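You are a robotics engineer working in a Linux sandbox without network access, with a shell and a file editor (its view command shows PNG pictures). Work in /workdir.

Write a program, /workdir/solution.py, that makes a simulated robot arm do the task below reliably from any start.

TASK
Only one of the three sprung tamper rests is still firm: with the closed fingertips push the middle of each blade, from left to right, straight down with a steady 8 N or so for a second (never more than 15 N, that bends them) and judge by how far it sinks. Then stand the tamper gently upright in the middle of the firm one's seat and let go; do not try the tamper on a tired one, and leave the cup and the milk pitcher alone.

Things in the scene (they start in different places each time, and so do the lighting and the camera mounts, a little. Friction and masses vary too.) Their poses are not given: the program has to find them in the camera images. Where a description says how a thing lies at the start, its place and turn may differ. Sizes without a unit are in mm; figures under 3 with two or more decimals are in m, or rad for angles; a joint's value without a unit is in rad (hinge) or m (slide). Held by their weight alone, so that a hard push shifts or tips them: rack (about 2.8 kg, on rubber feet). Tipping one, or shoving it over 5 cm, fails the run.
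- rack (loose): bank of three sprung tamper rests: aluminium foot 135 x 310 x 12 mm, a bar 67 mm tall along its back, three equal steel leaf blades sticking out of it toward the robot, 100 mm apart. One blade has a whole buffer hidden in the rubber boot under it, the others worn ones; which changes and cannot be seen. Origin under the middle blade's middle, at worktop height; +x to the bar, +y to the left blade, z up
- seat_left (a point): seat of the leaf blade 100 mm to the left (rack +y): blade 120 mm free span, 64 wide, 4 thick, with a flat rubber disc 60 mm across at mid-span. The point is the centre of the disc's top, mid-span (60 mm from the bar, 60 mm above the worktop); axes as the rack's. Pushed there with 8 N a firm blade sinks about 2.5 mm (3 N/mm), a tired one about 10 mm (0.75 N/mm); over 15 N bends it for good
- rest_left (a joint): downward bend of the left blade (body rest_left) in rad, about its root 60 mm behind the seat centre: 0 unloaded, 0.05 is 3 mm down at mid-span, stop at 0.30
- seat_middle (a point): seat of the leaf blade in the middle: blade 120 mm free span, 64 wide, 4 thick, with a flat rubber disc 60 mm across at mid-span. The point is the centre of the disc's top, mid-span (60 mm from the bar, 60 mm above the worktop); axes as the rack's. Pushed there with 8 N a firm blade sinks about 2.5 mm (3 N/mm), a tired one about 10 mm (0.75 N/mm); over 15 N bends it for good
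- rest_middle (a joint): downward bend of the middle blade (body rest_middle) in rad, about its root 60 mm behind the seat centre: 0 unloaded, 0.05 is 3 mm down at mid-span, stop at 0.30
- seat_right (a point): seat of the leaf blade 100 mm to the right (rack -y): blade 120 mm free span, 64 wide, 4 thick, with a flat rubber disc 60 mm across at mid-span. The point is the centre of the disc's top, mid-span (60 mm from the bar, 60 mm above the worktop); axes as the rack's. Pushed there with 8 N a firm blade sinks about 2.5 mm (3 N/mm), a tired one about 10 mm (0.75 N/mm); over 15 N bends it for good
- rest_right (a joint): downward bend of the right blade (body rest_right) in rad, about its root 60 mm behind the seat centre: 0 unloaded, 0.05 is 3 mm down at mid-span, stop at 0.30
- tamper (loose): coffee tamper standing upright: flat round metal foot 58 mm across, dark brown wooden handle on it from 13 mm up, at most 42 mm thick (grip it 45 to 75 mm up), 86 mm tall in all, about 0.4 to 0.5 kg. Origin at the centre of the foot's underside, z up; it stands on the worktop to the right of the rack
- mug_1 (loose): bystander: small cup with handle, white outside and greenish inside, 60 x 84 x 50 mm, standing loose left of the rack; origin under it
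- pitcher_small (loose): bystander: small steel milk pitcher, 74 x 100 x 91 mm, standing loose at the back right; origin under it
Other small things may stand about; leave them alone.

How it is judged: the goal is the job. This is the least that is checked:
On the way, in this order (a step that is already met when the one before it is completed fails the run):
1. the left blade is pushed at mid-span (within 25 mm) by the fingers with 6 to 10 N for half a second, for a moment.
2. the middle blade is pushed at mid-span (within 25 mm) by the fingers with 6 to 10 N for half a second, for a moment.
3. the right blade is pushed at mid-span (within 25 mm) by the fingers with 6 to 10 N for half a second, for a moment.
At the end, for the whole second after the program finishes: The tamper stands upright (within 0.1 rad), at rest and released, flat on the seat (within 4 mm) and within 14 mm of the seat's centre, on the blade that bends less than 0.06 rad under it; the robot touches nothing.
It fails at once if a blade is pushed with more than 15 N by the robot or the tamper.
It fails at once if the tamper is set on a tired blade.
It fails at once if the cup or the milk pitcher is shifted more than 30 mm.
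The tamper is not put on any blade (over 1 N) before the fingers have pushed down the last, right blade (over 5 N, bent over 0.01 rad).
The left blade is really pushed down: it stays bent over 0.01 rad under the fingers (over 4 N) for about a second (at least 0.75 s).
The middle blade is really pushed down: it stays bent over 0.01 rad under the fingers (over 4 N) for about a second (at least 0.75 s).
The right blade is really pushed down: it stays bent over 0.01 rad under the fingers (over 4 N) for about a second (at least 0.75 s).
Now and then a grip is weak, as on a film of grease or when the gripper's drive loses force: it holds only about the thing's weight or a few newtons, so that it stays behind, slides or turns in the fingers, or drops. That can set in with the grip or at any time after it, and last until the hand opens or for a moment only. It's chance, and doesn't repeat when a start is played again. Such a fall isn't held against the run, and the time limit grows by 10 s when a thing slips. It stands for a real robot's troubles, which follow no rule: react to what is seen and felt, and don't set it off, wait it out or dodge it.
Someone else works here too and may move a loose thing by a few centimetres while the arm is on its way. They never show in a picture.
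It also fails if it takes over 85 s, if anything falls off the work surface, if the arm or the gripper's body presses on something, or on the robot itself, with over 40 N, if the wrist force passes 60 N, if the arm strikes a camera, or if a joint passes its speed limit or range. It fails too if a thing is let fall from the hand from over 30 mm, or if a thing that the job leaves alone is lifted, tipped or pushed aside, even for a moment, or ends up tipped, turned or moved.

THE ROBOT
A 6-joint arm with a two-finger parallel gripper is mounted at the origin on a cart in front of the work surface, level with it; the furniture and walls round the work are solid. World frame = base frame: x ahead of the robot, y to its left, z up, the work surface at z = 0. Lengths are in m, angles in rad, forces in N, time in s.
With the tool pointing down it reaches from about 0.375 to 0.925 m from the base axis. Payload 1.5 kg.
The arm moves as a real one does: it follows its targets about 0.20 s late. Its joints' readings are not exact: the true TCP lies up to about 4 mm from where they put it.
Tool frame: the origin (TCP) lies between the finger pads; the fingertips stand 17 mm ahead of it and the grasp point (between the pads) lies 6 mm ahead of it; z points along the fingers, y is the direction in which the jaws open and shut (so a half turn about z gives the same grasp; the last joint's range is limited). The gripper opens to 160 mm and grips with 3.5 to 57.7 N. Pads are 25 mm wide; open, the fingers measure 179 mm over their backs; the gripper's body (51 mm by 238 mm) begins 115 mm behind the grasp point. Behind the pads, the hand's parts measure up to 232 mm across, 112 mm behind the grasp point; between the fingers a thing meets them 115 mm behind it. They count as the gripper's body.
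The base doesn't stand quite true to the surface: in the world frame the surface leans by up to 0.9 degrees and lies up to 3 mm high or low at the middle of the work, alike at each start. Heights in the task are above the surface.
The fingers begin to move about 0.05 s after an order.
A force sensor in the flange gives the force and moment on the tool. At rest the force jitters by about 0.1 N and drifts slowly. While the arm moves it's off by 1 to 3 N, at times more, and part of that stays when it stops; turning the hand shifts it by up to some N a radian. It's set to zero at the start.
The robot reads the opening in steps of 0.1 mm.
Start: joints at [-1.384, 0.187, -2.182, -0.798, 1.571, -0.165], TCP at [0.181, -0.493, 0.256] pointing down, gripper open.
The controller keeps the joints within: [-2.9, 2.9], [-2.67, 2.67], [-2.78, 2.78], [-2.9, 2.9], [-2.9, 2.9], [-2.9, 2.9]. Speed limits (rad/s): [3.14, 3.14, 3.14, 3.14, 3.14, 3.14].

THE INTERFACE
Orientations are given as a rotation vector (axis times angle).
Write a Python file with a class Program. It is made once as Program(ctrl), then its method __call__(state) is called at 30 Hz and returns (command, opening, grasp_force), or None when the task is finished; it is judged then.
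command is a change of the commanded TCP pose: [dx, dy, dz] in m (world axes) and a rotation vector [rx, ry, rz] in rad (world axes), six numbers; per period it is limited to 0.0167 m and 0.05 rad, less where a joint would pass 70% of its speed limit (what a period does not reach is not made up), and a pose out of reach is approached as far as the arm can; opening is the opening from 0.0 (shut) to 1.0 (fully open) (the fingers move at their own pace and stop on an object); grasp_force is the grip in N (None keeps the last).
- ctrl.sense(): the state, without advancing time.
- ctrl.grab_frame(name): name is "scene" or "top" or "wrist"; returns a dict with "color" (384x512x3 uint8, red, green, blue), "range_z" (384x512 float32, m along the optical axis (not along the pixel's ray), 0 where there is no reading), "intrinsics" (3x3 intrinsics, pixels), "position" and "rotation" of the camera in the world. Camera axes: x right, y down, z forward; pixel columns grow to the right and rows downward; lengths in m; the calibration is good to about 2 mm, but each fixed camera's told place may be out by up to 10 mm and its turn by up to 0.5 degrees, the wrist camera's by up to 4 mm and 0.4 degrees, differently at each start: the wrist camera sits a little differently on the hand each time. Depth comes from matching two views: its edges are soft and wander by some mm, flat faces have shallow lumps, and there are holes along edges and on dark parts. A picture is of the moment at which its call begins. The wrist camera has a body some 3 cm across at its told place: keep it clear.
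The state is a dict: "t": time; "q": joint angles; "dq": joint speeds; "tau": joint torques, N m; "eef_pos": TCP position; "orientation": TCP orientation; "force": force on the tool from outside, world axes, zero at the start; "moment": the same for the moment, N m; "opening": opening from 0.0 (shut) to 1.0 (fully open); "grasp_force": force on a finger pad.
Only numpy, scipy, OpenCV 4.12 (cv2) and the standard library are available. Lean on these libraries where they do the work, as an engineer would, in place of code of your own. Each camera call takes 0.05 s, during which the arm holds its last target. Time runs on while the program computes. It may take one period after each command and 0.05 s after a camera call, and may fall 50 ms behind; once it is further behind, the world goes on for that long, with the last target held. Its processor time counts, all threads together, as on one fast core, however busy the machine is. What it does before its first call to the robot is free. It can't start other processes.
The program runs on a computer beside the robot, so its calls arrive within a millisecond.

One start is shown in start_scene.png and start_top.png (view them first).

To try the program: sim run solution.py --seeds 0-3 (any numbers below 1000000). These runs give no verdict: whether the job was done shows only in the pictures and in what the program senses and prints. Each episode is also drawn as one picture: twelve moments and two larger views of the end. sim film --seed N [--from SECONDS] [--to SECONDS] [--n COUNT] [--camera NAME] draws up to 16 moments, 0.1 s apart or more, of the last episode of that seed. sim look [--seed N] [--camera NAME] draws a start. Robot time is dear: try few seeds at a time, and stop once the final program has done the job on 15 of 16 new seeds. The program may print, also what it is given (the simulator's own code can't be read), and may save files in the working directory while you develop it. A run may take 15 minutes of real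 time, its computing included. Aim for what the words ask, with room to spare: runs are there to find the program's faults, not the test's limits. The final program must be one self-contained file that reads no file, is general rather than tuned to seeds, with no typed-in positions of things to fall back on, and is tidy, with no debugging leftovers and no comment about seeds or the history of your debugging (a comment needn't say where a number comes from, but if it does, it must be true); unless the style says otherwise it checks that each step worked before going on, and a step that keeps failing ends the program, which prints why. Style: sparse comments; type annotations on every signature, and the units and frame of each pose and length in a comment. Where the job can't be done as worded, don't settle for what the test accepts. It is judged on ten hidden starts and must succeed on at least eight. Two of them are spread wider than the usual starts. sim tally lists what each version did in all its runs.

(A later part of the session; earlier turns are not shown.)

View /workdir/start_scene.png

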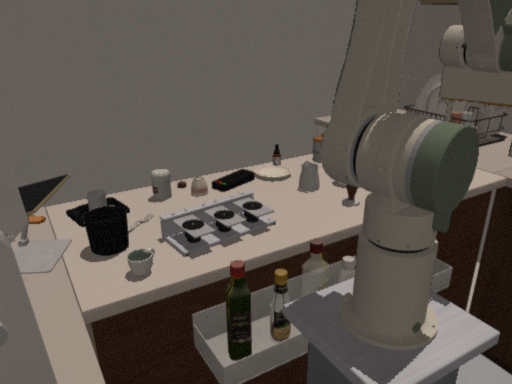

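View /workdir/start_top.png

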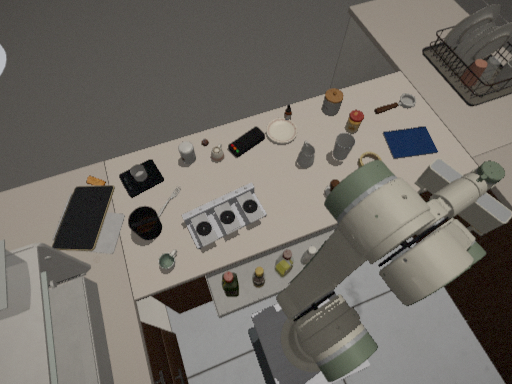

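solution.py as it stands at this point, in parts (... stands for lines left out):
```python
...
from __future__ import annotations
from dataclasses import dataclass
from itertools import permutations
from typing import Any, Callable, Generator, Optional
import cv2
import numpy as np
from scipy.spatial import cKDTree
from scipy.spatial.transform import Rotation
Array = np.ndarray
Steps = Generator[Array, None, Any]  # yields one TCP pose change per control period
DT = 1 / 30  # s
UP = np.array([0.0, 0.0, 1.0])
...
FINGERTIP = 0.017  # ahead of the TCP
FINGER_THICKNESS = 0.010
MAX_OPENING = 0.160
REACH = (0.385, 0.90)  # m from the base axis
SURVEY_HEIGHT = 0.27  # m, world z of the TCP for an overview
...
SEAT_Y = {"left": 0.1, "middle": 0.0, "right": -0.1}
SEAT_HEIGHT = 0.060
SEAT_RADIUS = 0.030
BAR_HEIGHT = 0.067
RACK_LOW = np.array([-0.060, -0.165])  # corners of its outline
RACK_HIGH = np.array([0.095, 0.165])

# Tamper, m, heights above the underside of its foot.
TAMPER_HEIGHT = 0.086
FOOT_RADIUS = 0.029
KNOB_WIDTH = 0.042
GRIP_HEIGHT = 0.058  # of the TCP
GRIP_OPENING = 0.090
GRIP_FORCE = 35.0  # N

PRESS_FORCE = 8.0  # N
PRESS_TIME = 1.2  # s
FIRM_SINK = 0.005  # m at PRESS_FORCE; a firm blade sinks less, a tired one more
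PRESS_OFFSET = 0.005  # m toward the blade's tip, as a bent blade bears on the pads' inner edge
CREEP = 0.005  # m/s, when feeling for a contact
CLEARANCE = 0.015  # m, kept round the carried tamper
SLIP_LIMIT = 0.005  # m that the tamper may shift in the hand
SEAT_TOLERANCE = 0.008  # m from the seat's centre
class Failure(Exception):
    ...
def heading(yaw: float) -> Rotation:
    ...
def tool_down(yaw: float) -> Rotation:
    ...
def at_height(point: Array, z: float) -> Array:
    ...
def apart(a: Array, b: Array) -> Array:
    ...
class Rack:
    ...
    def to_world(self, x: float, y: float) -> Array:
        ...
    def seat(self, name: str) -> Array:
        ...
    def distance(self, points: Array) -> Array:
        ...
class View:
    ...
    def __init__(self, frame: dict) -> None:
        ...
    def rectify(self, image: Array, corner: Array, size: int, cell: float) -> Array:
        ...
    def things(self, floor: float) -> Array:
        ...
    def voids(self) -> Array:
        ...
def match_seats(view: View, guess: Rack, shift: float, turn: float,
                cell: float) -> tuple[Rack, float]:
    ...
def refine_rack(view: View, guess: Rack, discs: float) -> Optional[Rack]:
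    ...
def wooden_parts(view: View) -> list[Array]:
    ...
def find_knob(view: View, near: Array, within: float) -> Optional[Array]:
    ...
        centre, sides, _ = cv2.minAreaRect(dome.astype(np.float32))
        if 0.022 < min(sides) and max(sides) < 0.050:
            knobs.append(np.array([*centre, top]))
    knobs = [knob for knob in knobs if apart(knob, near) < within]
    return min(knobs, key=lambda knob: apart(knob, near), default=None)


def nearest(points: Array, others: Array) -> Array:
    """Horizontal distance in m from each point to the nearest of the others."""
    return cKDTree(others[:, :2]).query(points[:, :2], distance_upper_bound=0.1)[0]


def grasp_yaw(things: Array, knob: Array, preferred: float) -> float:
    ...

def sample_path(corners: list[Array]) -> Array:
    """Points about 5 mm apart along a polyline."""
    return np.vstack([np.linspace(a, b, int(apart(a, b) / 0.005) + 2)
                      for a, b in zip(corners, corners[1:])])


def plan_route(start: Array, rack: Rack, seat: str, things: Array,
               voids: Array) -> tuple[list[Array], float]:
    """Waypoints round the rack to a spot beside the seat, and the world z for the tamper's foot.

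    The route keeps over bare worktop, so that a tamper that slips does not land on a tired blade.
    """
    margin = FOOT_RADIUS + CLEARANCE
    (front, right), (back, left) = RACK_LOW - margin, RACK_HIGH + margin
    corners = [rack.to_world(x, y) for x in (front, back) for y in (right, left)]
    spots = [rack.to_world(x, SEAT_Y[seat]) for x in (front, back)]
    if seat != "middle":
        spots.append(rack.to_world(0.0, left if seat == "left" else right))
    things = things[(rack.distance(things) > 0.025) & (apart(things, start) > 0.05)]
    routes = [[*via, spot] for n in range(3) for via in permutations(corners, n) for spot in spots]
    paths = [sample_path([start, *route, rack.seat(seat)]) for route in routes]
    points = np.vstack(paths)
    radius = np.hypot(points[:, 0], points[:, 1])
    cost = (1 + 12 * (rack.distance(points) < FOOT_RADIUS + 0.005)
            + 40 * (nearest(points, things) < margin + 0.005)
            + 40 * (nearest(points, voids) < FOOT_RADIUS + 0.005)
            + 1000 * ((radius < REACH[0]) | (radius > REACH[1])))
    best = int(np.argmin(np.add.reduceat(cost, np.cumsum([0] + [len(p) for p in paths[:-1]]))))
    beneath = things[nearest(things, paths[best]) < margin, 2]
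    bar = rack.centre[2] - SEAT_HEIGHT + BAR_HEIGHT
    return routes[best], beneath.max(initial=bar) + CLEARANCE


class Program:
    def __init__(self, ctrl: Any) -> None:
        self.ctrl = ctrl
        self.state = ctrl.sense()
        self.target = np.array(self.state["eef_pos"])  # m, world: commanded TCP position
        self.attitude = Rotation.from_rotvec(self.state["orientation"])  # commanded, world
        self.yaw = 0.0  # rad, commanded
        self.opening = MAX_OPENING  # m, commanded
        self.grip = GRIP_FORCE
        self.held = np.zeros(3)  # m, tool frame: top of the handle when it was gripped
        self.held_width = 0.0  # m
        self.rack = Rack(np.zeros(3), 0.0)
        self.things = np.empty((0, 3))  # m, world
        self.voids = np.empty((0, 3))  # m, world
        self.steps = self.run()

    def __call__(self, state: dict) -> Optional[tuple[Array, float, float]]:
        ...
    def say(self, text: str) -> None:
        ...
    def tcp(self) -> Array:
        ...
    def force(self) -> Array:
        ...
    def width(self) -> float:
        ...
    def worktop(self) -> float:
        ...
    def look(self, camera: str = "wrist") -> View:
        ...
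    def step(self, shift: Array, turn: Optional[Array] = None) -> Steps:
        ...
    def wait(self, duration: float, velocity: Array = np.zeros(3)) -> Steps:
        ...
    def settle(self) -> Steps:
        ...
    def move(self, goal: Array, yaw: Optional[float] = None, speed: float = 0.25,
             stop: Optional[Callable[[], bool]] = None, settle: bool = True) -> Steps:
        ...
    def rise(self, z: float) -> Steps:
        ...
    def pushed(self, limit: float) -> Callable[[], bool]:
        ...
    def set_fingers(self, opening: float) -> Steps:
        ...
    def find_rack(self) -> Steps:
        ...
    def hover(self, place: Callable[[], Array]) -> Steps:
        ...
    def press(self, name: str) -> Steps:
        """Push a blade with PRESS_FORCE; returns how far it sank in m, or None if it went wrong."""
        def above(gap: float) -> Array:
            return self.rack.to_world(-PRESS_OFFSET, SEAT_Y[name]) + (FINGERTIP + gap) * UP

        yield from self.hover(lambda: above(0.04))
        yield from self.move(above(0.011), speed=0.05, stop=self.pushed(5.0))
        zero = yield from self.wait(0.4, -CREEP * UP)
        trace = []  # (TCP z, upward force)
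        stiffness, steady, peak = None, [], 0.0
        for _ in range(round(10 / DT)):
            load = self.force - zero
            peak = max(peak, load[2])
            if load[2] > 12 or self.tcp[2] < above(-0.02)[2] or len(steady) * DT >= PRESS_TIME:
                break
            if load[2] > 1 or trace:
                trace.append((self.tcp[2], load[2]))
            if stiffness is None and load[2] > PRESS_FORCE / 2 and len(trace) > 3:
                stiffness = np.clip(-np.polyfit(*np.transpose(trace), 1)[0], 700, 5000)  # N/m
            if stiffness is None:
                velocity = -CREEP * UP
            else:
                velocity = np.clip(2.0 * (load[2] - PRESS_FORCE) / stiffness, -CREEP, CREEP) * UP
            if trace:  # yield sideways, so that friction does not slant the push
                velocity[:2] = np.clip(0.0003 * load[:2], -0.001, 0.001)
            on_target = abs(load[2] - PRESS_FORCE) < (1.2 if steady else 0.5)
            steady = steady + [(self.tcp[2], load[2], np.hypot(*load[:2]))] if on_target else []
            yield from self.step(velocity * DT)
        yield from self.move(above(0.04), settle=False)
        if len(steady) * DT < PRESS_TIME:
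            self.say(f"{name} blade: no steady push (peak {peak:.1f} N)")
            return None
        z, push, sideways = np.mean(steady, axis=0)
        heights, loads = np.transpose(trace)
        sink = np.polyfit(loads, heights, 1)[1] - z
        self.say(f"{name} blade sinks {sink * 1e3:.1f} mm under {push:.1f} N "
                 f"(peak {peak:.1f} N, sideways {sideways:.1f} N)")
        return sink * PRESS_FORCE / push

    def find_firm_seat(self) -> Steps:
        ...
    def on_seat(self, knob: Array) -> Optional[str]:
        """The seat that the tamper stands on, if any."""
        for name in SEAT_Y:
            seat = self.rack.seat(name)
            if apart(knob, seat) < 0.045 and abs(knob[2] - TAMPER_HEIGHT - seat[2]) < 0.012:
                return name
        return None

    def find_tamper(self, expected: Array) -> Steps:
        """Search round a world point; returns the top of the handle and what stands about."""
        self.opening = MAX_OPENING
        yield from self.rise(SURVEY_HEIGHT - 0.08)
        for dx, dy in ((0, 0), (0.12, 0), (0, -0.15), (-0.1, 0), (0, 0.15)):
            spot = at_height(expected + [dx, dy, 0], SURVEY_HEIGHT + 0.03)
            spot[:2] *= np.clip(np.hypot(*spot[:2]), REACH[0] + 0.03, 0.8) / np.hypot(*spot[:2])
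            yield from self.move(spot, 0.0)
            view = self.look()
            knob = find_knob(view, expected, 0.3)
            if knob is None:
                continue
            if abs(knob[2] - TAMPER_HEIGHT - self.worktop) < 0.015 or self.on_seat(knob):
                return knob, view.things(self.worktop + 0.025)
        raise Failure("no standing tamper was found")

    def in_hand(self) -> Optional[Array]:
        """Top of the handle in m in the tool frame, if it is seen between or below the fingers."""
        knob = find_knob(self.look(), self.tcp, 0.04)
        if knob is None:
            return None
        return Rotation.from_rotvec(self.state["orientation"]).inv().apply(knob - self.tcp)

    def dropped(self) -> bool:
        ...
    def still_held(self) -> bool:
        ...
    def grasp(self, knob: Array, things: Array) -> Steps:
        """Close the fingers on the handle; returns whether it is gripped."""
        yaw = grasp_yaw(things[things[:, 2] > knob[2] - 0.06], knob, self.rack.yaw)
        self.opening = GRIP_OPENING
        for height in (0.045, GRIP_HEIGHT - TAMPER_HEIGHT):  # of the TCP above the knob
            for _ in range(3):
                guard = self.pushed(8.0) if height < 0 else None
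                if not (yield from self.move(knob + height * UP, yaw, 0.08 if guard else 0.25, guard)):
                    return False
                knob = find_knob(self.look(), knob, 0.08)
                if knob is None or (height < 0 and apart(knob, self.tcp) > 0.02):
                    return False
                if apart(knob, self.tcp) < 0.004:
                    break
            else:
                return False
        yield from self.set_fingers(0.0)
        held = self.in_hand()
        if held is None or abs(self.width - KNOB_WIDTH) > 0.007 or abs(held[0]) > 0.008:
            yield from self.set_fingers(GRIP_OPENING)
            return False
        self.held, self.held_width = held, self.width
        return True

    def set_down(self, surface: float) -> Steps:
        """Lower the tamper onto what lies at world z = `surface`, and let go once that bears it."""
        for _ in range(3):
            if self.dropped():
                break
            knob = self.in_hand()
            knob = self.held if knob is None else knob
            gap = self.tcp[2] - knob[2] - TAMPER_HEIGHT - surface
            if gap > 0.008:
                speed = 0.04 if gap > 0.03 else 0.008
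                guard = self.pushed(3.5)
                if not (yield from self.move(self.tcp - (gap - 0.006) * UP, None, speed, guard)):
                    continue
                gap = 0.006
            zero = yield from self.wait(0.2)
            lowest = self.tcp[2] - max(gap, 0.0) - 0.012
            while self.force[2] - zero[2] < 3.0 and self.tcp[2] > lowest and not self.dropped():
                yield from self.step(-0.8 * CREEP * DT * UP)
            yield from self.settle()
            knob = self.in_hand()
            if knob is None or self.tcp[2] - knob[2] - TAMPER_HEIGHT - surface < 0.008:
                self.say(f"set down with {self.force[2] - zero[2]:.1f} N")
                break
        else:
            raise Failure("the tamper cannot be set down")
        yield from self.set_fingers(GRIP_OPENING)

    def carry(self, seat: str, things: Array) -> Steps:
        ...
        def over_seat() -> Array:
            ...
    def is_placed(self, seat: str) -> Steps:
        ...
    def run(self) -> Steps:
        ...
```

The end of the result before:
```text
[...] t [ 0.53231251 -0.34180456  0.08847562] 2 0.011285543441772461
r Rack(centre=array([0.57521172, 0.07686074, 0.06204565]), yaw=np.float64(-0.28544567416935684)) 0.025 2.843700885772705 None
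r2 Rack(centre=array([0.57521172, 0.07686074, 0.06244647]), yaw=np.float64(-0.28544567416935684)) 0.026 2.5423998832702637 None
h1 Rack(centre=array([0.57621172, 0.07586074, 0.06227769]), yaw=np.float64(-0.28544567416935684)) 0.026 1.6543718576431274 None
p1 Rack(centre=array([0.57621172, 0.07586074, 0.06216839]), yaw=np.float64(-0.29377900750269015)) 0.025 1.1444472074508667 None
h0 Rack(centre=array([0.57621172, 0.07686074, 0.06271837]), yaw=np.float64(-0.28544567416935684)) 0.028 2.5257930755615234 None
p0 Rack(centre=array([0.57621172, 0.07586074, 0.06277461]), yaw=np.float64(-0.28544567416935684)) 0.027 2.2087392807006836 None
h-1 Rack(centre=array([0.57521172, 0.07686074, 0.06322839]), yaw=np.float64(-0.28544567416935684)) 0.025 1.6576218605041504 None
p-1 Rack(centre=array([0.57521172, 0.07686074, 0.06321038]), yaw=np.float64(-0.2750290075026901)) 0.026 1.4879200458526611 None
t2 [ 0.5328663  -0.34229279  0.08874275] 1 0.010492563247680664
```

```bash
cd /workdir; python3 - <<'E'
s=open('solution.py').read()
a=s.index("        for _ in range(3):\n            if self.dropped():");b=s.index("        else:\n            raise Failure(\"the tamper cannot be set down")
s=s[:a]+'''        touched = False
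        for _ in range(6):
            knob = self.in_hand()
            gap = self.tcp[2] - (self.held if knob is None else knob)[2] - TAMPER_HEIGHT - surface
            if self.dropped() or gap < (0.006 if touched else 0.001):
                break
            if gap > 0.009:
                stop_at, speed = (0.015, 0.05) if gap > 0.035 else (0.006, 0.008)
                goal = self.tcp - (gap - stop_at) * UP
                touched = not (yield from self.move(goal, None, speed, self.pushed(3.5)))
                continue
            zero = yield from self.wait(0.2)
            lowest = self.tcp[2] - gap - 0.008
            while self.force[2] - zero[2] < 3.0 and self.tcp[2] > lowest and not self.dropped():
                yield from self.step(-0.7 * CREEP * DT * UP)
            yield from self.settle()
            self.say(f"touched down with {self.force[2] - zero[2]:.1f} N")
            touched = True
'''+s[b:]
s=s.replace('''        self.opening = MAX_OPENING
        yield from self.rise(SURVEY_HEIGHT - 0.08)
''','''        yield from self.rise(SURVEY_HEIGHT - 0.08)
        self.opening = MAX_OPENING
''')
open('solution.py','w').write(s)
E
sim run solution.py --seeds 0-3
```

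```text
seed 0: ran (53.67 s)
  peaks (forces smoothed over 0.04 s; joint_speed as a share of its limit): {'wrist_N': 8.2, 'joint_speed': 0.41}
  printed:
     12.5 s  left blade sinks 11.5 mm under 7.7 N (peak 8.1 N, sideways 1.5 N)
     22.6 s  middle blade sinks 2.4 mm under 7.5 N (peak 7.8 N, sideways 1.1 N)
     31.7 s  right blade sinks 11.5 mm under 7.9 N (peak 8.3 N, sideways 1.4 N)
     50.3 s  touched down with 5.9 N
     52.3 s  tamper is 2.2 mm off the seat's centre, -1.5 mm in height
     52.3 s  done: the tamper stands on the middle seat
seed 1: ran (56.22 s)
  peaks (forces smoothed over 0.04 s; joint_speed as a share of its limit): {'wrist_N': 8.23, 'joint_speed': 0.3}
  printed:
     10.8 s  left blade sinks 2.6 mm under 7.5 N (peak 7.8 N, sideways 2.7 N)
     19.8 s  middle blade sinks 10.7 mm under 7.9 N (peak 8.2 N, sideways 1.4 N)
     28.8 s  right blade sinks 11.3 mm under 7.8 N (peak 8.1 N, sideways 1.6 N)
     52.9 s  touched down with 5.8 N
     54.9 s  tamper is 1.6 mm off the seat's centre, -0.9 mm in height
     54.9 s  done: the tamper stands on the left seat
seed 2: ran (51.93 s)
  peaks (forces smoothed over 0.04 s; joint_speed as a share of its limit): {'wrist_N': 8.46, 'joint_speed': 0.23}; upsets: ['tamper was moved 19 mm at 33.9 s']
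  printed:
     12.4 s  left blade sinks 12.7 mm under 7.8 N (peak 8.2 N, sideways 1.3 N)
     21.8 s  middle blade sinks 2.7 mm under 7.4 N (peak 7.8 N, sideways 1.2 N)
     30.5 s  right blade sinks 11.3 mm under 7.9 N (peak 8.3 N, sideways 1.3 N)
     48.6 s  touched down with 5.4 N
     50.6 s  tamper is 1.0 mm off the seat's centre, -1.2 mm in height
     50.6 s  done: the tamper stands on the middle seat
seed 3: ran (51.4 s)
  peaks (forces smoothed over 0.04 s; joint_speed as a share of its limit): {'wrist_N': 8.6, 'joint_speed': 0.31}; upsets: ['tamper was moved 25 mm at 1.0 s']
  printed:
     12.8 s  left blade sinks 11.2 mm under 7.8 N (peak 8.0 N, sideways 1.5 N)
     21.7 s  middle blade sinks 10.2 mm under 7.8 N (peak 8.0 N, sideways 2.0 N)
     29.6 s  right blade sinks 2.2 mm under 7.2 N (peak 7.6 N, sideways 2.9 N)
     48.0 s  touched down with 5.7 N
     50.0 s  tamper is 2.7 mm off the seat's centre, -2.5 mm in height
     50.0 s  done: the tamper stands on the right seat
seed 0 drawn, picture: /workdir/pics/film_12_0.png
seed 1 drawn, picture: /workdir/pics/film_12_1.png
seed 2 drawn, picture: /workdir/pics/film_12_2.png
seed 3 drawn, picture: /workdir/pics/film_12_3.png
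4 run
```

View /workdir/pics/film_12_1.png

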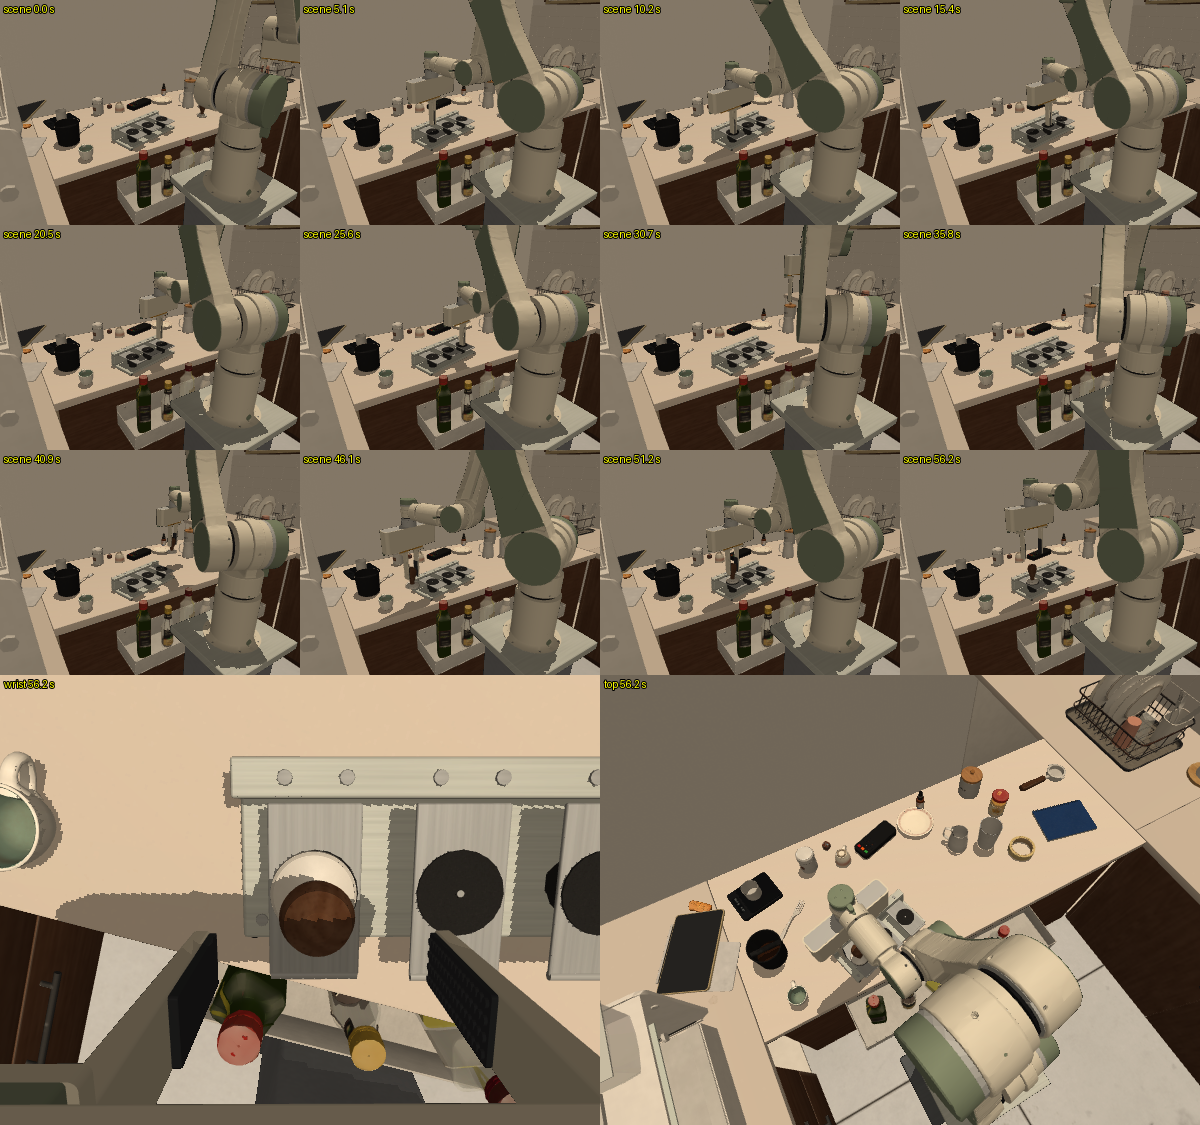

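```bash
cd /workdir; python3 - <<'E'
s=open('solution.py').read()
a=s.index("            if stiffness is None and load[2]");b=s.index("            if trace:  # yield")
s=s[:a]+'''            if not steady and len(trace) > 5:
                stiffness = np.clip(-np.polyfit(*np.transpose(trace), 1)[0], 700, 3500)  # N/m
            rate = 2.8 * (load[2] - PRESS_FORCE) / stiffness
            limit = 2 * CREEP if stiffness < 1200 else CREEP
            velocity = np.clip(rate, -limit, limit) * UP
'''+s[b:]
s=s.replace("stiffness, steady, peak = None, [], 0.0","stiffness, steady, peak = 3000.0, [], 0.0")
s=s.replace("(1.2 if steady else 0.5)","(1.2 if steady else 0.4)")
open('solution.py','w').write(s)
E
sim run solution.py --seeds 4-11
```

```text
seed 4: ran (48.77 s)
  peaks (forces smoothed over 0.04 s; joint_speed as a share of its limit): {'wrist_N': 9.35, 'joint_speed': 0.24}
  printed:
     10.4 s  left blade sinks 2.2 mm under 7.2 N (peak 7.6 N, sideways 3.6 N)
     17.6 s  middle blade sinks 10.4 mm under 7.9 N (peak 8.2 N, sideways 3.2 N)
     24.8 s  right blade sinks 11.1 mm under 8.1 N (peak 8.4 N, sideways 2.6 N)
     45.5 s  touched down with 6.0 N
     47.4 s  tamper is 1.1 mm off the seat's centre, -1.7 mm in height
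     47.4 s  done: the tamper stands on the left seat
seed 5: ran (47.58 s)
  peaks (forces smoothed over 0.04 s; joint_speed as a share of its limit): {'wrist_N': 8.59, 'joint_speed': 0.23}
  printed:
     11.1 s  left blade sinks 9.2 mm under 7.8 N (peak 8.1 N, sideways 2.9 N)
     18.2 s  middle blade sinks 2.1 mm under 7.4 N (peak 7.8 N, sideways 3.3 N)
     26.0 s  right blade sinks 10.0 mm under 7.8 N (peak 8.1 N, sideways 2.9 N)
     44.2 s  touched down with 6.0 N
     46.2 s  tamper is 0.9 mm off the seat's centre, -1.5 mm in height
     46.2 s  done: the tamper stands on the middle seat
seed 6: ran (51.17 s)
  peaks (forces smoothed over 0.04 s; joint_speed as a share of its limit): {'wrist_N': 8.89, 'joint_speed': 0.27}
  printed:
     12.3 s  left blade sinks 10.8 mm under 7.9 N (peak 8.2 N, sideways 2.8 N)
     20.2 s  middle blade sinks 2.1 mm under 7.4 N (peak 7.8 N, sideways 3.4 N)
     28.9 s  right blade sinks 10.6 mm under 8.0 N (peak 8.2 N, sideways 2.4 N)
     47.9 s  touched down with 6.2 N
     49.8 s  tamper is 0.4 mm off the seat's centre, -1.5 mm in height
     49.8 s  done: the tamper stands on the middle seat
seed 7: ran (48.18 s)
  peaks (forces smoothed over 0.04 s; joint_speed as a share of its limit): {'wrist_N': 8.38, 'joint_speed': 0.27}
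  printed:
     11.7 s  left blade sinks 10.8 mm under 7.8 N (peak 8.2 N, sideways 2.6 N)
     19.8 s  middle blade sinks 10.7 mm under 8.1 N (peak 8.3 N, sideways 2.4 N)
     27.1 s  right blade sinks 2.2 mm under 7.6 N (peak 8.2 N, sideways 2.9 N)
     44.8 s  touched down with 5.0 N
     46.8 s  tamper is 2.2 mm off the seat's centre, -1.0 mm in height
     46.8 s  done: the tamper stands on the right seat
seed 8: ran (56.05 s)
  peaks (forces smoothed over 0.04 s; joint_speed as a share of its limit): {'wrist_N': 8.7, 'joint_speed': 0.25}; upsets: ['tamper was moved 16 mm at 34.0 s']
  printed:
     12.0 s  left blade sinks 11.9 mm under 8.0 N (peak 8.2 N, sideways 2.8 N)
     19.6 s  middle blade sinks 2.5 mm under 7.4 N (peak 7.7 N, sideways 3.4 N)
     27.8 s  right blade sinks 11.5 mm under 7.9 N (peak 8.3 N, sideways 2.8 N)
     52.7 s  touched down with 6.3 N
     54.7 s  tamper is 1.1 mm off the seat's centre, -1.6 mm in height
     54.7 s  done: the tamper stands on the middle seat
seed 9: ran (49.33 s)
  peaks (forces smoothed over 0.04 s; joint_speed as a share of its limit): {'wrist_N': 8.56, 'joint_speed': 0.31}; upsets: ['tamper was moved 22 mm at 20.0 s']
  printed:
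     10.9 s  left blade sinks 2.3 mm under 7.4 N (peak 7.9 N, sideways 3.3 N)
     19.2 s  middle blade sinks 10.5 mm under 8.2 N (peak 8.7 N, sideways 2.4 N)
     27.8 s  right blade sinks 10.7 mm under 7.9 N (peak 8.2 N, sideways 2.4 N)
     46.0 s  touched down with 5.5 N
     48.0 s  tamper is 3.1 mm off the seat's centre, -1.1 mm in height
     48.0 s  done: the tamper stands on the left seat
seed 10: ran (50.68 s)
  peaks (forces smoothed over 0.04 s; joint_speed as a share of its limit): {'wrist_N': 8.93, 'joint_speed': 0.28}
  printed:
     11.5 s  left blade sinks 13.7 mm under 8.0 N (peak 8.3 N, sideways 2.4 N)
     18.8 s  middle blade sinks 2.3 mm under 7.2 N (peak 7.7 N, sideways 3.4 N)
     26.4 s  right blade sinks 11.3 mm under 7.9 N (peak 8.4 N, sideways 2.7 N)
     47.4 s  touched down with 5.4 N
     49.3 s  tamper is 0.5 mm off the seat's centre, -1.5 mm in height
     49.3 s  done: the tamper stands on the middle seat
seed 11: ran (47.35 s)
  peaks (forces smoothed over 0.04 s; joint_speed as a share of its limit): {'wrist_N': 8.71, 'joint_speed': 0.38}
  printed:
     11.6 s  left blade sinks 11.2 mm under 8.1 N (peak 8.3 N, sideways 2.4 N)
     18.6 s  middle blade sinks 15.3 mm under 7.8 N (peak 8.1 N, sideways 2.5 N)
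     26.0 s  right blade sinks 2.6 mm under 7.5 N (peak 7.8 N, sideways 2.6 N)
     44.0 s  touched down with 5.7 N
     46.0 s  tamper is 2.3 mm off the seat's centre, -0.5 mm in height
     46.0 s  done: the tamper stands on the right seat
seed 4 drawn, picture: /workdir/pics/film_20_4.png
seed 5 drawn, picture: /workdir/pics/film_20_5.png
seed 6 drawn, picture: /workdir/pics/film_20_6.png
seed 7 drawn, picture: /workdir/pics/film_20_7.png
seed 8 drawn, picture: /workdir/pics/film_20_8.png
seed 9 drawn, picture: /workdir/pics/film_20_9.png
seed 10 drawn, picture: /workdir/pics/film_20_10.png
seed 11 drawn, picture: /workdir/pics/film_20_11.png
8 run
```

```bash
cd /workdir; cat > dev/mk.py <<'E'
import sys
name,seat,cond,frames,delay=sys.argv[1:6]
s=open('solution.py').read()+f'''

_Base=Program
class Program(_Base):
    n=0;left=None;dl={delay}
    def find_firm_seat(self):
        yield from self.move(self.rack.seat("right")+.12*UP)
        return "{seat}"
    def __call__(self,state):
        out=super().__call__(state)
        if out is None: return None
        c,o,g=out
        loc=heading(-self.rack.yaw).apply(self.tcp-self.rack.centre);z=self.tcp[2];dy=loc[1]-SEAT_Y["{seat}"];x=loc[0]
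        if self.left is None and self.held_width>0 and ({cond}):
            self.dl-=1
            if self.dl<0: self.left={frames};self.say("INJECT at %s"%loc.round(3))
        if self.left:
            self.left-=1;o=(self.held_width+.002)/MAX_OPENING;g=3.5
        return c,o,g
'''
open(f'dev/{name}.py','w').write(s)
E
python3 dev/mk.py f_lift middle "True" 45 0
python3 dev/mk.py f_lane middle "z>.12 and -.15<dy<-.08" 12 0
python3 dev/mk.py f_cross middle "z>.12 and abs(dy)<.02 and abs(x)<.08" 12 0
python3 dev/mk.py f_hover middle "z>.12 and abs(dy)<.02 and abs(x)<.01" 12 20
cat > dev/f_press.py <<E
$(cat solution.py)

_Base=Program
class Program(_Base):
    def run(self):
        yield from self.find_rack()
        self.opening=0
        yield from self.press("middle")
    def __call__(self,state):
        if self.tcp[2]<.086 and round(state['t']*30)%3==0: print('%.2f'%state['t'],((self.target-self.rack.centre)*1e3).round(2),((self.tcp-self.rack.centre)*1e3).round(2),self.force.round(1))
        return super().__call__(state)
E
sim run dev/f_press.py --seeds 5; for f in lift lane cross hover; do echo == $f; sim run dev/f_$f.py --seeds 5; done
```

```text
seed 5: ran (11.75 s)
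  peaks (forces smoothed over 0.04 s; joint_speed as a share of its limit): {'wrist_N': 8.64, 'joint_speed': 0.26}
  printed:
     10.4 s  middle blade sinks 2.0 mm under 7.5 N (peak 8.0 N, sideways 3.6 N)
seed 5 drawn, picture: /workdir/pics/film_21_5.png
1 run
== lift
seed 5: ran (36.0 s)
  peaks (forces smoothed over 0.04 s; joint_speed as a share of its limit): {'wrist_N': 5.37, 'joint_speed': 0.23}
  printed:
     10.2 s  INJECT at [-0.013 -0.404 -0.002]
     10.9 s  the tamper has slipped
     13.2 s  touched down with 7.9 N
     32.7 s  touched down with 6.3 N
     34.6 s  tamper is 0.3 mm off the seat's centre, -1.6 mm in height
     34.6 s  done: the tamper stands on the middle seat
seed 5 drawn, picture: /workdir/pics/film_22_5.png
1 run
== lane
seed 5: ran (41.47 s)
  peaks (forces smoothed over 0.04 s; joint_speed as a share of its limit): {'wrist_N': 5.47, 'joint_speed': 0.23}
  printed:
     13.8 s  INJECT at [ 0.084 -0.147  0.081]
     14.9 s  the tamper has slipped
     21.0 s  touched down with 7.5 N
     38.1 s  touched down with 6.1 N
     40.1 s  tamper is 1.0 mm off the seat's centre, -1.6 mm in height
     40.1 s  done: the tamper stands on the middle seat
seed 5 drawn, picture: /workdir/pics/film_23_5.png
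1 run
== cross
seed 5: ran (24.87 s)
  peaks (forces smoothed over 0.04 s; joint_speed as a share of its limit): {'wrist_N': 5.37, 'joint_speed': 0.23}
  printed:
     15.7 s  INJECT at [0.077 0.001 0.08 ]
     21.6 s  touched down with 5.6 N
     23.5 s  tamper is 1.0 mm off the seat's centre, -1.6 mm in height
     23.5 s  done: the tamper stands on the middle seat
seed 5 drawn, picture: /workdir/pics/film_24_5.png
1 run
== hover
seed 5: ran (24.93 s)
  peaks (forces smoothed over 0.04 s; joint_speed as a share of its limit): {'wrist_N': 5.37, 'joint_speed': 0.23}
  printed:
     16.9 s  INJECT at [-0.001  0.001  0.079]
     21.6 s  touched down with 5.7 N
     23.6 s  tamper is 0.8 mm off the seat's centre, -1.5 mm in height
     23.6 s  done: the tamper stands on the middle seat
seed 5 drawn, picture: /workdir/pics/film_25_5.png
1 run
```

```bash
cd /workdir; sed -i 's/o=(self.held_width+.002)\/MAX_OPENING;g=3.5/o=(self.held_width+.012)\/MAX_OPENING/' dev/mk.py
python3 dev/mk.py f_lane middle "z>.12 and -.15<dy<-.08" 8 0
python3 dev/mk.py f_cross middle "z>.12 and abs(dy)<.02 and abs(x)<.08" 8 0
sed -i 's/self.tcp\[2\]<.086/self.tcp[2]-self.rack.centre[2]<.027/' dev/f_press.py
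sim run dev/f_press.py --seeds 5; for f in lane cross; do echo == $f; sim run dev/f_$f.py --seeds 5; done
```

```text
seed 5: ran (11.75 s)
  peaks (forces smoothed over 0.04 s; joint_speed as a share of its limit): {'wrist_N': 8.64, 'joint_speed': 0.26}
  printed:
     10.4 s  middle blade sinks 2.0 mm under 7.5 N (peak 8.0 N, sideways 3.6 N)
seed 5 drawn, picture: /workdir/pics/film_26_5.png
1 run
== lane
seed 5: ran (25.73 s)
  peaks (forces smoothed over 0.04 s; joint_speed as a share of its limit): {'wrist_N': 5.37, 'joint_speed': 0.24}
  printed:
     13.8 s  INJECT at [ 0.084 -0.147  0.081]
     14.8 s  the tamper has slipped
     24.4 s  giving up: no standing tamper was found
seed 5 drawn, picture: /workdir/pics/film_27_5.png
1 run
== cross
seed 5: ran (35.12 s)
  peaks (forces smoothed over 0.04 s; joint_speed as a share of its limit): {'wrist_N': 8.03, 'joint_speed': 0.23}
  printed:
     15.7 s  INJECT at [0.077 0.001 0.08 ]
     19.2 s  tamper is 17.2 mm off the seat's centre, -1.0 mm in height
     31.8 s  touched down with 5.5 N
     33.8 s  tamper is 1.0 mm off the seat's centre, -1.5 mm in height
     33.8 s  done: the tamper stands on the middle seat
seed 5 drawn, picture: /workdir/pics/film_28_5.png
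1 run
```

```bash
cd /workdir; tail -12 dev/f_press.py; sim film --help
```

View /workdir/pics/film_27_5.png

```text
            expected = self.tcp
        raise Failure("the tamper could not be stood on its seat")

_Base=Program
class Program(_Base):
    def run(self):
        yield from self.find_rack()
        self.opening=0
        yield from self.press("middle")
    def __call__(self,state):
        if self.tcp[2]-self.rack.centre[2]<.027 and round(state['t']*30)%3==0: print('%.2f'%state['t'],((self.target-self.rack.centre)*1e3).round(2),((self.tcp-self.rack.centre)*1e3).round(2),self.force.round(1))
        return super().__call__(state)
usage: sim film [-h] [--seed SEED] [--from START] [--to STOP] [--n N]
                [--camera CAMERA]

options:
  -h, --help       show this help message and exit
  --seed SEED
  --from START
  --to STOP
  --n N
  --camera CAMERA
```

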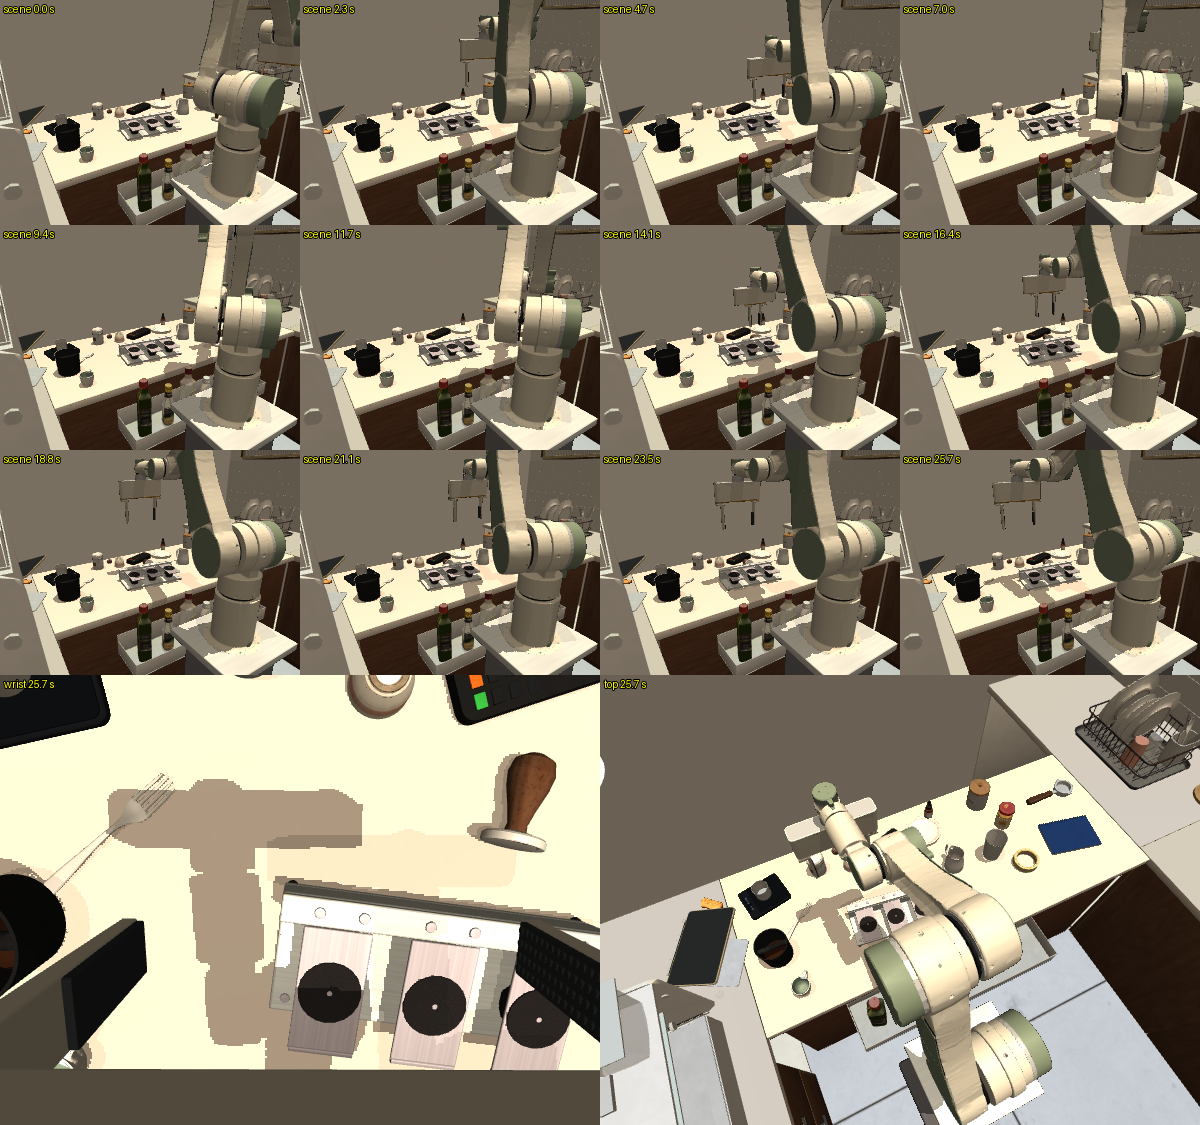

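```bash
cd /workdir; python3 - <<'E'
s=open('solution.py').read()
a=s.index("    cost = (1 + 12");b=s.index("    best = int(np.argmin(np.add")
s=s[:a]+'''    cost = (1 + 30 * intrusion(rack.distance(points)) + 60 * intrusion(nearest(points, things))
            + 60 * intrusion(nearest(points, voids) + 0.008)
            + 1000 * ((radius < REACH[0]) | (radius > REACH[1])))
'''+s[b:]
s=s.replace('''def plan_route(''','''def intrusion(distance: Array) -> Array:
    """0 for an obstacle well clear of the tamper's axis (m), rising to 1 for one under its foot."""
    return np.interp(distance, [FOOT_RADIUS - CLEARANCE, FOOT_RADIUS + CLEARANCE], [1, 0]) ** 2


def plan_route(''')
s=s.replace('''def nearest(''','''def find_fallen(view: View, near: Array, worktop: float) -> Optional[tuple[Array, Array]]:
    """For a tamper on its side: world centre of its knob, and the level unit vector to its foot."""
    for part in sorted(wooden_parts(view), key=lambda part: apart(part.mean(0), near)):
        top = np.percentile(part[:, 2], 95)
        middle = part[:, :2].mean(0)
        axes = np.linalg.eigh(np.cov(part[:, :2].T))[1]
        across, along = ((part[:, :2] - middle) @ axes).T
        low, high = np.percentile(along, [1, 99])
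        if not (0.05 < high - low < 0.085 and 0.03 < np.ptp(across) < 0.055
                and abs(top - KNOB_WIDTH - worktop) < 0.012 and apart(middle, near) < 0.3):
            continue
        # The handle tapers toward the foot.
        if across[along > (low + high) / 2].std() < across[along < (low + high) / 2].std():
            end, to_foot = low, axes[:, 1]
        else:
            end, to_foot = high, -axes[:, 1]
        knob = middle + end * axes[:, 1] + (TAMPER_HEIGHT - KNOB_HEIGHT) * to_foot
        return at_height(knob, top - KNOB_WIDTH / 2), at_height(to_foot, 0.0)
    return None


def nearest(''',1)
s=s.replace("KNOB_WIDTH = 0.042\n","KNOB_WIDTH = 0.042\nKNOB_HEIGHT = 0.072  # where the handle is thickest\n")
s=s.replace("GRIP_FORCE = 35.0  # N\n","GRIP_FORCE = 35.0  # N\nPIVOT_FORCE = 8.0  # N, light enough for the tamper to swing between the pads\n")
a=s.index("    def find_tamper(");b=s.index("    def in_hand(")
s=s[:a]+'''    def stand_up(self, knob: Array, to_foot: Array) -> Steps:
        """Lift a fallen tamper lightly by its knob (world, m), so that its foot swings under it."""
        yaw = (np.arctan2(to_foot[1], to_foot[0]) + np.pi / 2) % np.pi - np.pi / 2
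        pinch = knob + 0.005 * UP
        self.opening = KNOB_WIDTH + 0.025
        yield from self.move(pinch + 0.08 * UP, yaw)
        if (yield from self.move(pinch, speed=0.05, stop=self.pushed(5.0))):
            self.grip = PIVOT_FORCE
            yield from self.set_fingers(0.0)
            upright = pinch + 0.035 * to_foot + (KNOB_HEIGHT - KNOB_WIDTH / 2) * UP
            yield from self.move(upright + 0.012 * UP, speed=0.05, stop=self.pushed(15.0))
            yield from self.move(self.tcp - 0.012 * UP, speed=0.015, stop=self.pushed(4.0))
            self.grip = GRIP_FORCE
            yield from self.set_fingers(GRIP_OPENING)

    def find_tamper(self, expected: Array) -> Steps:
        """Search round a world point; returns the top of the handle and what stands about."""
        offsets = [(0.0, 0.0), (0.12, 0.0), (0.0, -0.15), (-0.1, 0.0), (0.0, 0.15)]
        for _ in range(len(offsets) + 2):
            spot = at_height(expected[:2] + offsets[0], SURVEY_HEIGHT + 0.03)
            spot[:2] *= np.clip(np.hypot(*spot[:2]), REACH[0] + 0.03, 0.8) / np.hypot(*spot[:2])
            yield from self.rise(SURVEY_HEIGHT - 0.08)
            self.opening = MAX_OPENING
            yield from self.move(spot, 0.0)
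            view = self.look()
            knob = find_knob(view, expected, 0.3)
            if knob is not None and (abs(knob[2] - TAMPER_HEIGHT - self.worktop) < 0.015
                                     or self.on_seat(knob)):
                return knob, view.things(self.worktop + 0.025)
            fallen = find_fallen(view, expected, self.worktop)
            if fallen is None:
                offsets = offsets[1:] + offsets[:1]
            else:
                self.say("the tamper lies on its side; standing it up")
                yield from self.stand_up(*fallen)
        raise Failure("no standing tamper was found")

'''+s[b:]
s=s.replace("velocity[:2] = np.clip(0.0003 * load[:2], -0.001, 0.001)","velocity[:2] = np.clip(0.0006 * load[:2], -0.002, 0.002)")
open('solution.py','w').write(s)
E
cat > dev/f_press.py <<E
$(cat solution.py)

_Base=Program
class Program(_Base):
    def run(self):
        yield from self.find_rack()
        self.opening=0;self.L=[]
        g=self.press("middle")
        for c in g:
            self.L.append(np.r_[self.state['t'],(self.target-self.rack.centre)*1e3,(self.tcp-self.rack.centre)*1e3,self.force]);yield c
        np.save('/workdir/dev/L.npy',self.L)
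E
sim run dev/f_press.py --seeds 5; python3 -c "
import numpy as np;np.set_printoptions(suppress=True,linewidth=200);L=np.load('dev/L.npy');print(L[L[:,6]<34][::3].round(2))"
python3 dev/mk.py f_lane middle "z>.12 and -.15<dy<-.08" 8 0; sim run dev/f_lane.py --seeds 5
```

```text
seed 5: ran (13.58 s)
  peaks (forces smoothed over 0.04 s; joint_speed as a share of its limit): {'wrist_N': 7.76, 'joint_speed': 0.26}
  printed:
     12.3 s  middle blade sinks 2.2 mm under 7.8 N (peak 8.0 N, sideways 0.6 N)
seed 5 drawn, picture: /workdir/pics/film_29_5.png
1 run
[[ 5.42 -4.95  0.67 28.   -5.87  1.73 33.44 -1.15 -2.17 -0.31]
 [ 5.52 -4.95  0.67 28.   -6.22  1.43 28.8  -1.73 -2.74 -0.61]
 [ 5.62 -4.95  0.67 28.   -5.88  1.13 27.47 -1.56 -2.98 -0.42]
 [ 5.72 -4.95  0.67 28.   -5.41  0.94 27.55 -1.7  -2.64  0.2 ]
 [ 5.82 -5.31  0.84 27.43 -5.31  0.84 27.6  -1.8  -3.15  0.26]
 [ 5.92 -5.31  0.84 26.93 -5.39  0.83 27.48 -1.65 -2.8   0.18]
 [ 6.02 -5.31  0.84 26.43 -5.46  0.79 27.15 -1.62 -2.46  0.04]
 [ 6.12 -5.31  0.84 25.93 -5.55  0.78 26.59 -1.49 -2.51 -0.11]
 [ 6.22 -5.31  0.84 25.43 -5.63  0.77 26.01 -1.67 -2.63  0.25]
 [ 6.32 -5.31  0.84 24.93 -5.64  0.77 25.48 -1.92 -2.47 -0.07]
 [ 6.42 -5.31  0.84 24.43 -5.64  0.81 24.95 -1.62 -2.27  0.17]
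 [ 6.52 -5.31  0.84 23.93 -5.66  0.81 24.47 -1.49 -2.26  0.13]
 [ 6.62 -5.31  0.84 23.43 -5.65  0.81 23.97 -1.61 -2.42 -0.06]
 [ 6.72 -5.31  0.84 22.93 -5.66  0.77 23.46 -1.66 -2.84  0.31]
 [ 6.82 -5.31  0.84 22.43 -5.64  0.78 22.98 -1.5  -2.51  0.43]
 [ 6.92 -5.31  0.84 21.93 -5.68  0.77 22.44 -1.63 -2.54 -0.03]
 [ 7.02 -5.31  0.84 21.43 -5.65  0.78 21.97 -1.58 -2.45  0.02]
 [ 7.12 -5.31  0.84 20.93 -5.65  0.8  21.46 -1.89 -2.7   0.11]
 [ 7.22 -5.31  0.84 20.43 -5.65  0.82 20.96 -1.8  -2.88  0.12]
 [ 7.32 -5.31  0.84 19.93 -5.65  0.79 20.48 -1.93 -2.52  0.32]
 [ 7.42 -5.31  0.84 19.43 -5.65  0.79 19.97 -2.18 -2.66  0.14]
 [ 7.52 -5.31  0.84 18.93 -5.64  0.81 19.46 -1.86 -2.44  0.04]
 [ 7.62 -5.31  0.84 18.43 -5.66  0.82 18.94 -2.04 -2.93 -0.05]
 [ 7.72 -5.31  0.84 17.93 -5.63  0.8  18.47 -2.1  -2.53 -0.16]
 [ 7.82 -5.31  0.84 17.43 -5.66  0.8  17.98 -2.05 -2.54 -0.15]
 [ 7.92 -5.31  0.84 16.93 -5.66  0.8  17.46 -1.77 -2.55 -0.09]
 [ 8.02 -5.31  0.84 16.43 -5.65  0.82 16.98 -1.93 -2.18  0.36]
 [ 8.12 -5.31  0.84 15.93 -5.66  0.83 16.48 -2.27 -2.71  0.58]
 [ 8.22 -5.37  0.85 15.43 -5.67  0.79 16.01 -3.2  -2.43  1.51]
 [ 8.32 -5.5   0.88 14.95 -5.73  0.82 15.56 -3.83 -2.04  3.38]
 [ 8.42 -5.67  0.93 14.65 -5.69  0.79 15.18 -4.79 -1.76  4.87]
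 [ 8.52 -5.87  0.98 14.47 -5.65  0.78 14.86 -5.36 -1.71  6.17]
 [ 8.62 -6.07  1.04 14.36 -5.73  0.8  14.61 -5.4  -1.54  6.77]
 [ 8.72 -6.27  1.1  14.28 -5.75  0.81 14.52 -5.1  -1.92  7.39]
 [ 8.82 -6.47  1.15 14.22 -5.77  0.83 14.49 -5.04 -1.9   7.49]
 [ 8.92 -6.66  1.19 14.16 -5.77  0.79 14.52 -4.59 -1.97  7.24]
 [ 9.02 -6.84  1.23 14.08 -5.81  0.79 14.56 -4.31 -2.04  6.92]
 [ 9.12 -6.98  1.27 13.98 -5.8   0.82 14.61 -3.76 -1.97  7.04]
 [ 9.22 -7.1   1.3  13.88 -5.79  0.82 14.65 -3.43 -2.16  6.66]
 [ 9.32 -7.21  1.34 13.77 -5.81  0.8  14.63 -3.33 -2.    6.75]
 [ 9.42 -7.3   1.38 13.68 -5.82  0.78 14.61 -2.74 -2.02  7.17]
 [ 9.52 -7.39  1.41 13.59 -5.84  0.79 14.57 -3.01 -2.14  7.05]
 [ 9.62 -7.49  1.44 13.51 -5.86  0.81 14.52 -2.95 -2.25  7.36]
 [ 9.72 -7.55  1.47 13.45 -5.85  0.83 14.49 -2.62 -2.03  7.19]
 [ 9.82 -7.62  1.49 13.37 -5.85  0.82 14.49 -2.74 -2.2   7.2 ]
 [ 9.92 -7.69  1.53 13.32 -5.89  0.84 14.43 -2.59 -2.12  7.4 ]
 [10.02 -7.74  1.55 13.26 -5.91  0.83 14.41 -2.45 -2.14  7.47]
 [10.12 -7.79  1.58 13.21 -5.89  0.83 14.41 -2.22 -2.17  7.57]
 [10.22 -7.82  1.61 13.17 -5.87  0.85 14.4  -2.24 -2.37  7.63]
 [10.32 -7.87  1.62 13.12 -5.9   0.82 14.36 -2.33 -2.44  7.48]
 [10.42 -7.9   1.66 13.07 -5.89  0.83 14.35 -2.03 -2.18  7.52]
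 [10.52 -7.94  1.69 13.03 -5.89  0.8  14.34 -2.25 -2.13  7.59]
 [10.62 -7.98  1.71 12.99 -5.88  0.85 14.33 -2.03 -2.09  7.6 ]
 [10.72 -8.02  1.74 12.96 -5.85  0.85 14.35 -2.09 -2.26  7.82]
 [10.82 -8.05  1.77 12.94 -5.91  0.8  14.28 -2.24 -2.22  7.8 ]
 [10.92 -8.08  1.79 12.93 -5.9   0.82 14.3  -2.11 -2.12  7.91]
 [11.02 -8.11  1.82 12.91 -5.9   0.83 14.3  -2.27 -2.3   7.73]
 [11.12 -8.13  1.84 12.91 -5.9   0.81 14.3  -1.85 -2.32  8.12]
 [11.22 -8.15  1.87 12.88 -5.91  0.84 14.29 -1.89 -2.22  7.85]
 [11.32 -8.17  1.89 12.85 -5.93  0.8  14.29 -1.68 -2.26  7.85]
 [11.42 -8.18  1.92 12.84 -5.89  0.83 14.3  -1.64 -2.06  7.95]
 [11.52 -8.2   1.95 12.82 -5.92  0.85 14.28 -1.82 -2.19  7.86]
 [11.62 -8.21  1.97 12.8  -5.92  0.84 14.26 -1.63 -2.21  8.13]
 [11.72 -8.22  1.99 12.79 -5.93  0.85 14.24 -1.89 -2.33  8.16]
 [11.82 -7.94  1.88 16.52 -5.87  0.85 14.28 -1.8  -2.48  7.89]
 [11.92 -7.21  1.59 26.44 -5.93  0.81 14.35 -0.69 -2.74  6.91]
 [12.02 -6.27  1.2  39.21 -7.78  1.09 16.05 -0.43 -2.96  0.84]
 [12.12 -5.43  0.87 50.53 -9.91  1.43 22.58 -0.59 -2.52 -0.8 ]]
seed 5: ran (36.57 s)
  peaks (forces smoothed over 0.04 s; joint_speed as a share of its limit): {'wrist_N': 5.47, 'joint_speed': 0.23}
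  printed:
     14.6 s  INJECT at [ 0.14  -0.149  0.087]
     15.6 s  the tamper has slipped
     33.2 s  touched down with 5.5 N
     35.2 s  tamper is 0.9 mm off the seat's centre, -1.5 mm in height
     35.2 s  done: the tamper stands on the middle seat
seed 5 drawn, picture: /workdir/pics/film_30_5.png
1 run
```

```bash
cd /workdir; sed -i 's/700, 3500)/700, 2200)/; s/stiffness, steady, peak = 3000.0/stiffness, steady, peak = 2200.0/' solution.py
python3 dev/mk.py f_a middle "z>.12 and abs(dy)<.02 and 0<x<.133" 8 0; sim run dev/f_a.py --seeds 5
python3 dev/mk.py f_b middle "z>.12 and abs(dy)<.02 and -.1<x<0" 8 0; sim run dev/f_b.py --seeds 0
```

```text
seed 5: ran (37.0 s)
  peaks (forces smoothed over 0.04 s; joint_speed as a share of its limit): {'wrist_N': 5.43, 'joint_speed': 0.23}
  printed:
     16.0 s  INJECT at [0.133 0.001 0.086]
     17.1 s  the tamper slipped or struck something on its way to the seat
     33.7 s  touched down with 6.0 N
     35.6 s  tamper is 1.0 mm off the seat's centre, -1.4 mm in height
     35.6 s  done: the tamper stands on the middle seat
seed 5 drawn, picture: /workdir/pics/film_31_5.png
1 run
seed 0: ran (21.62 s)
  peaks (forces smoothed over 0.04 s; joint_speed as a share of its limit): {'wrist_N': 5.99, 'joint_speed': 0.27}
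  printed:
     17.5 s  INJECT at [-0.     0.002  0.079]
     20.3 s  tamper is 7.8 mm off the seat's centre, -1.8 mm in height
     20.3 s  done: the tamper stands on the middle seat
seed 0 drawn, picture: /workdir/pics/film_32_0.png
1 run
```

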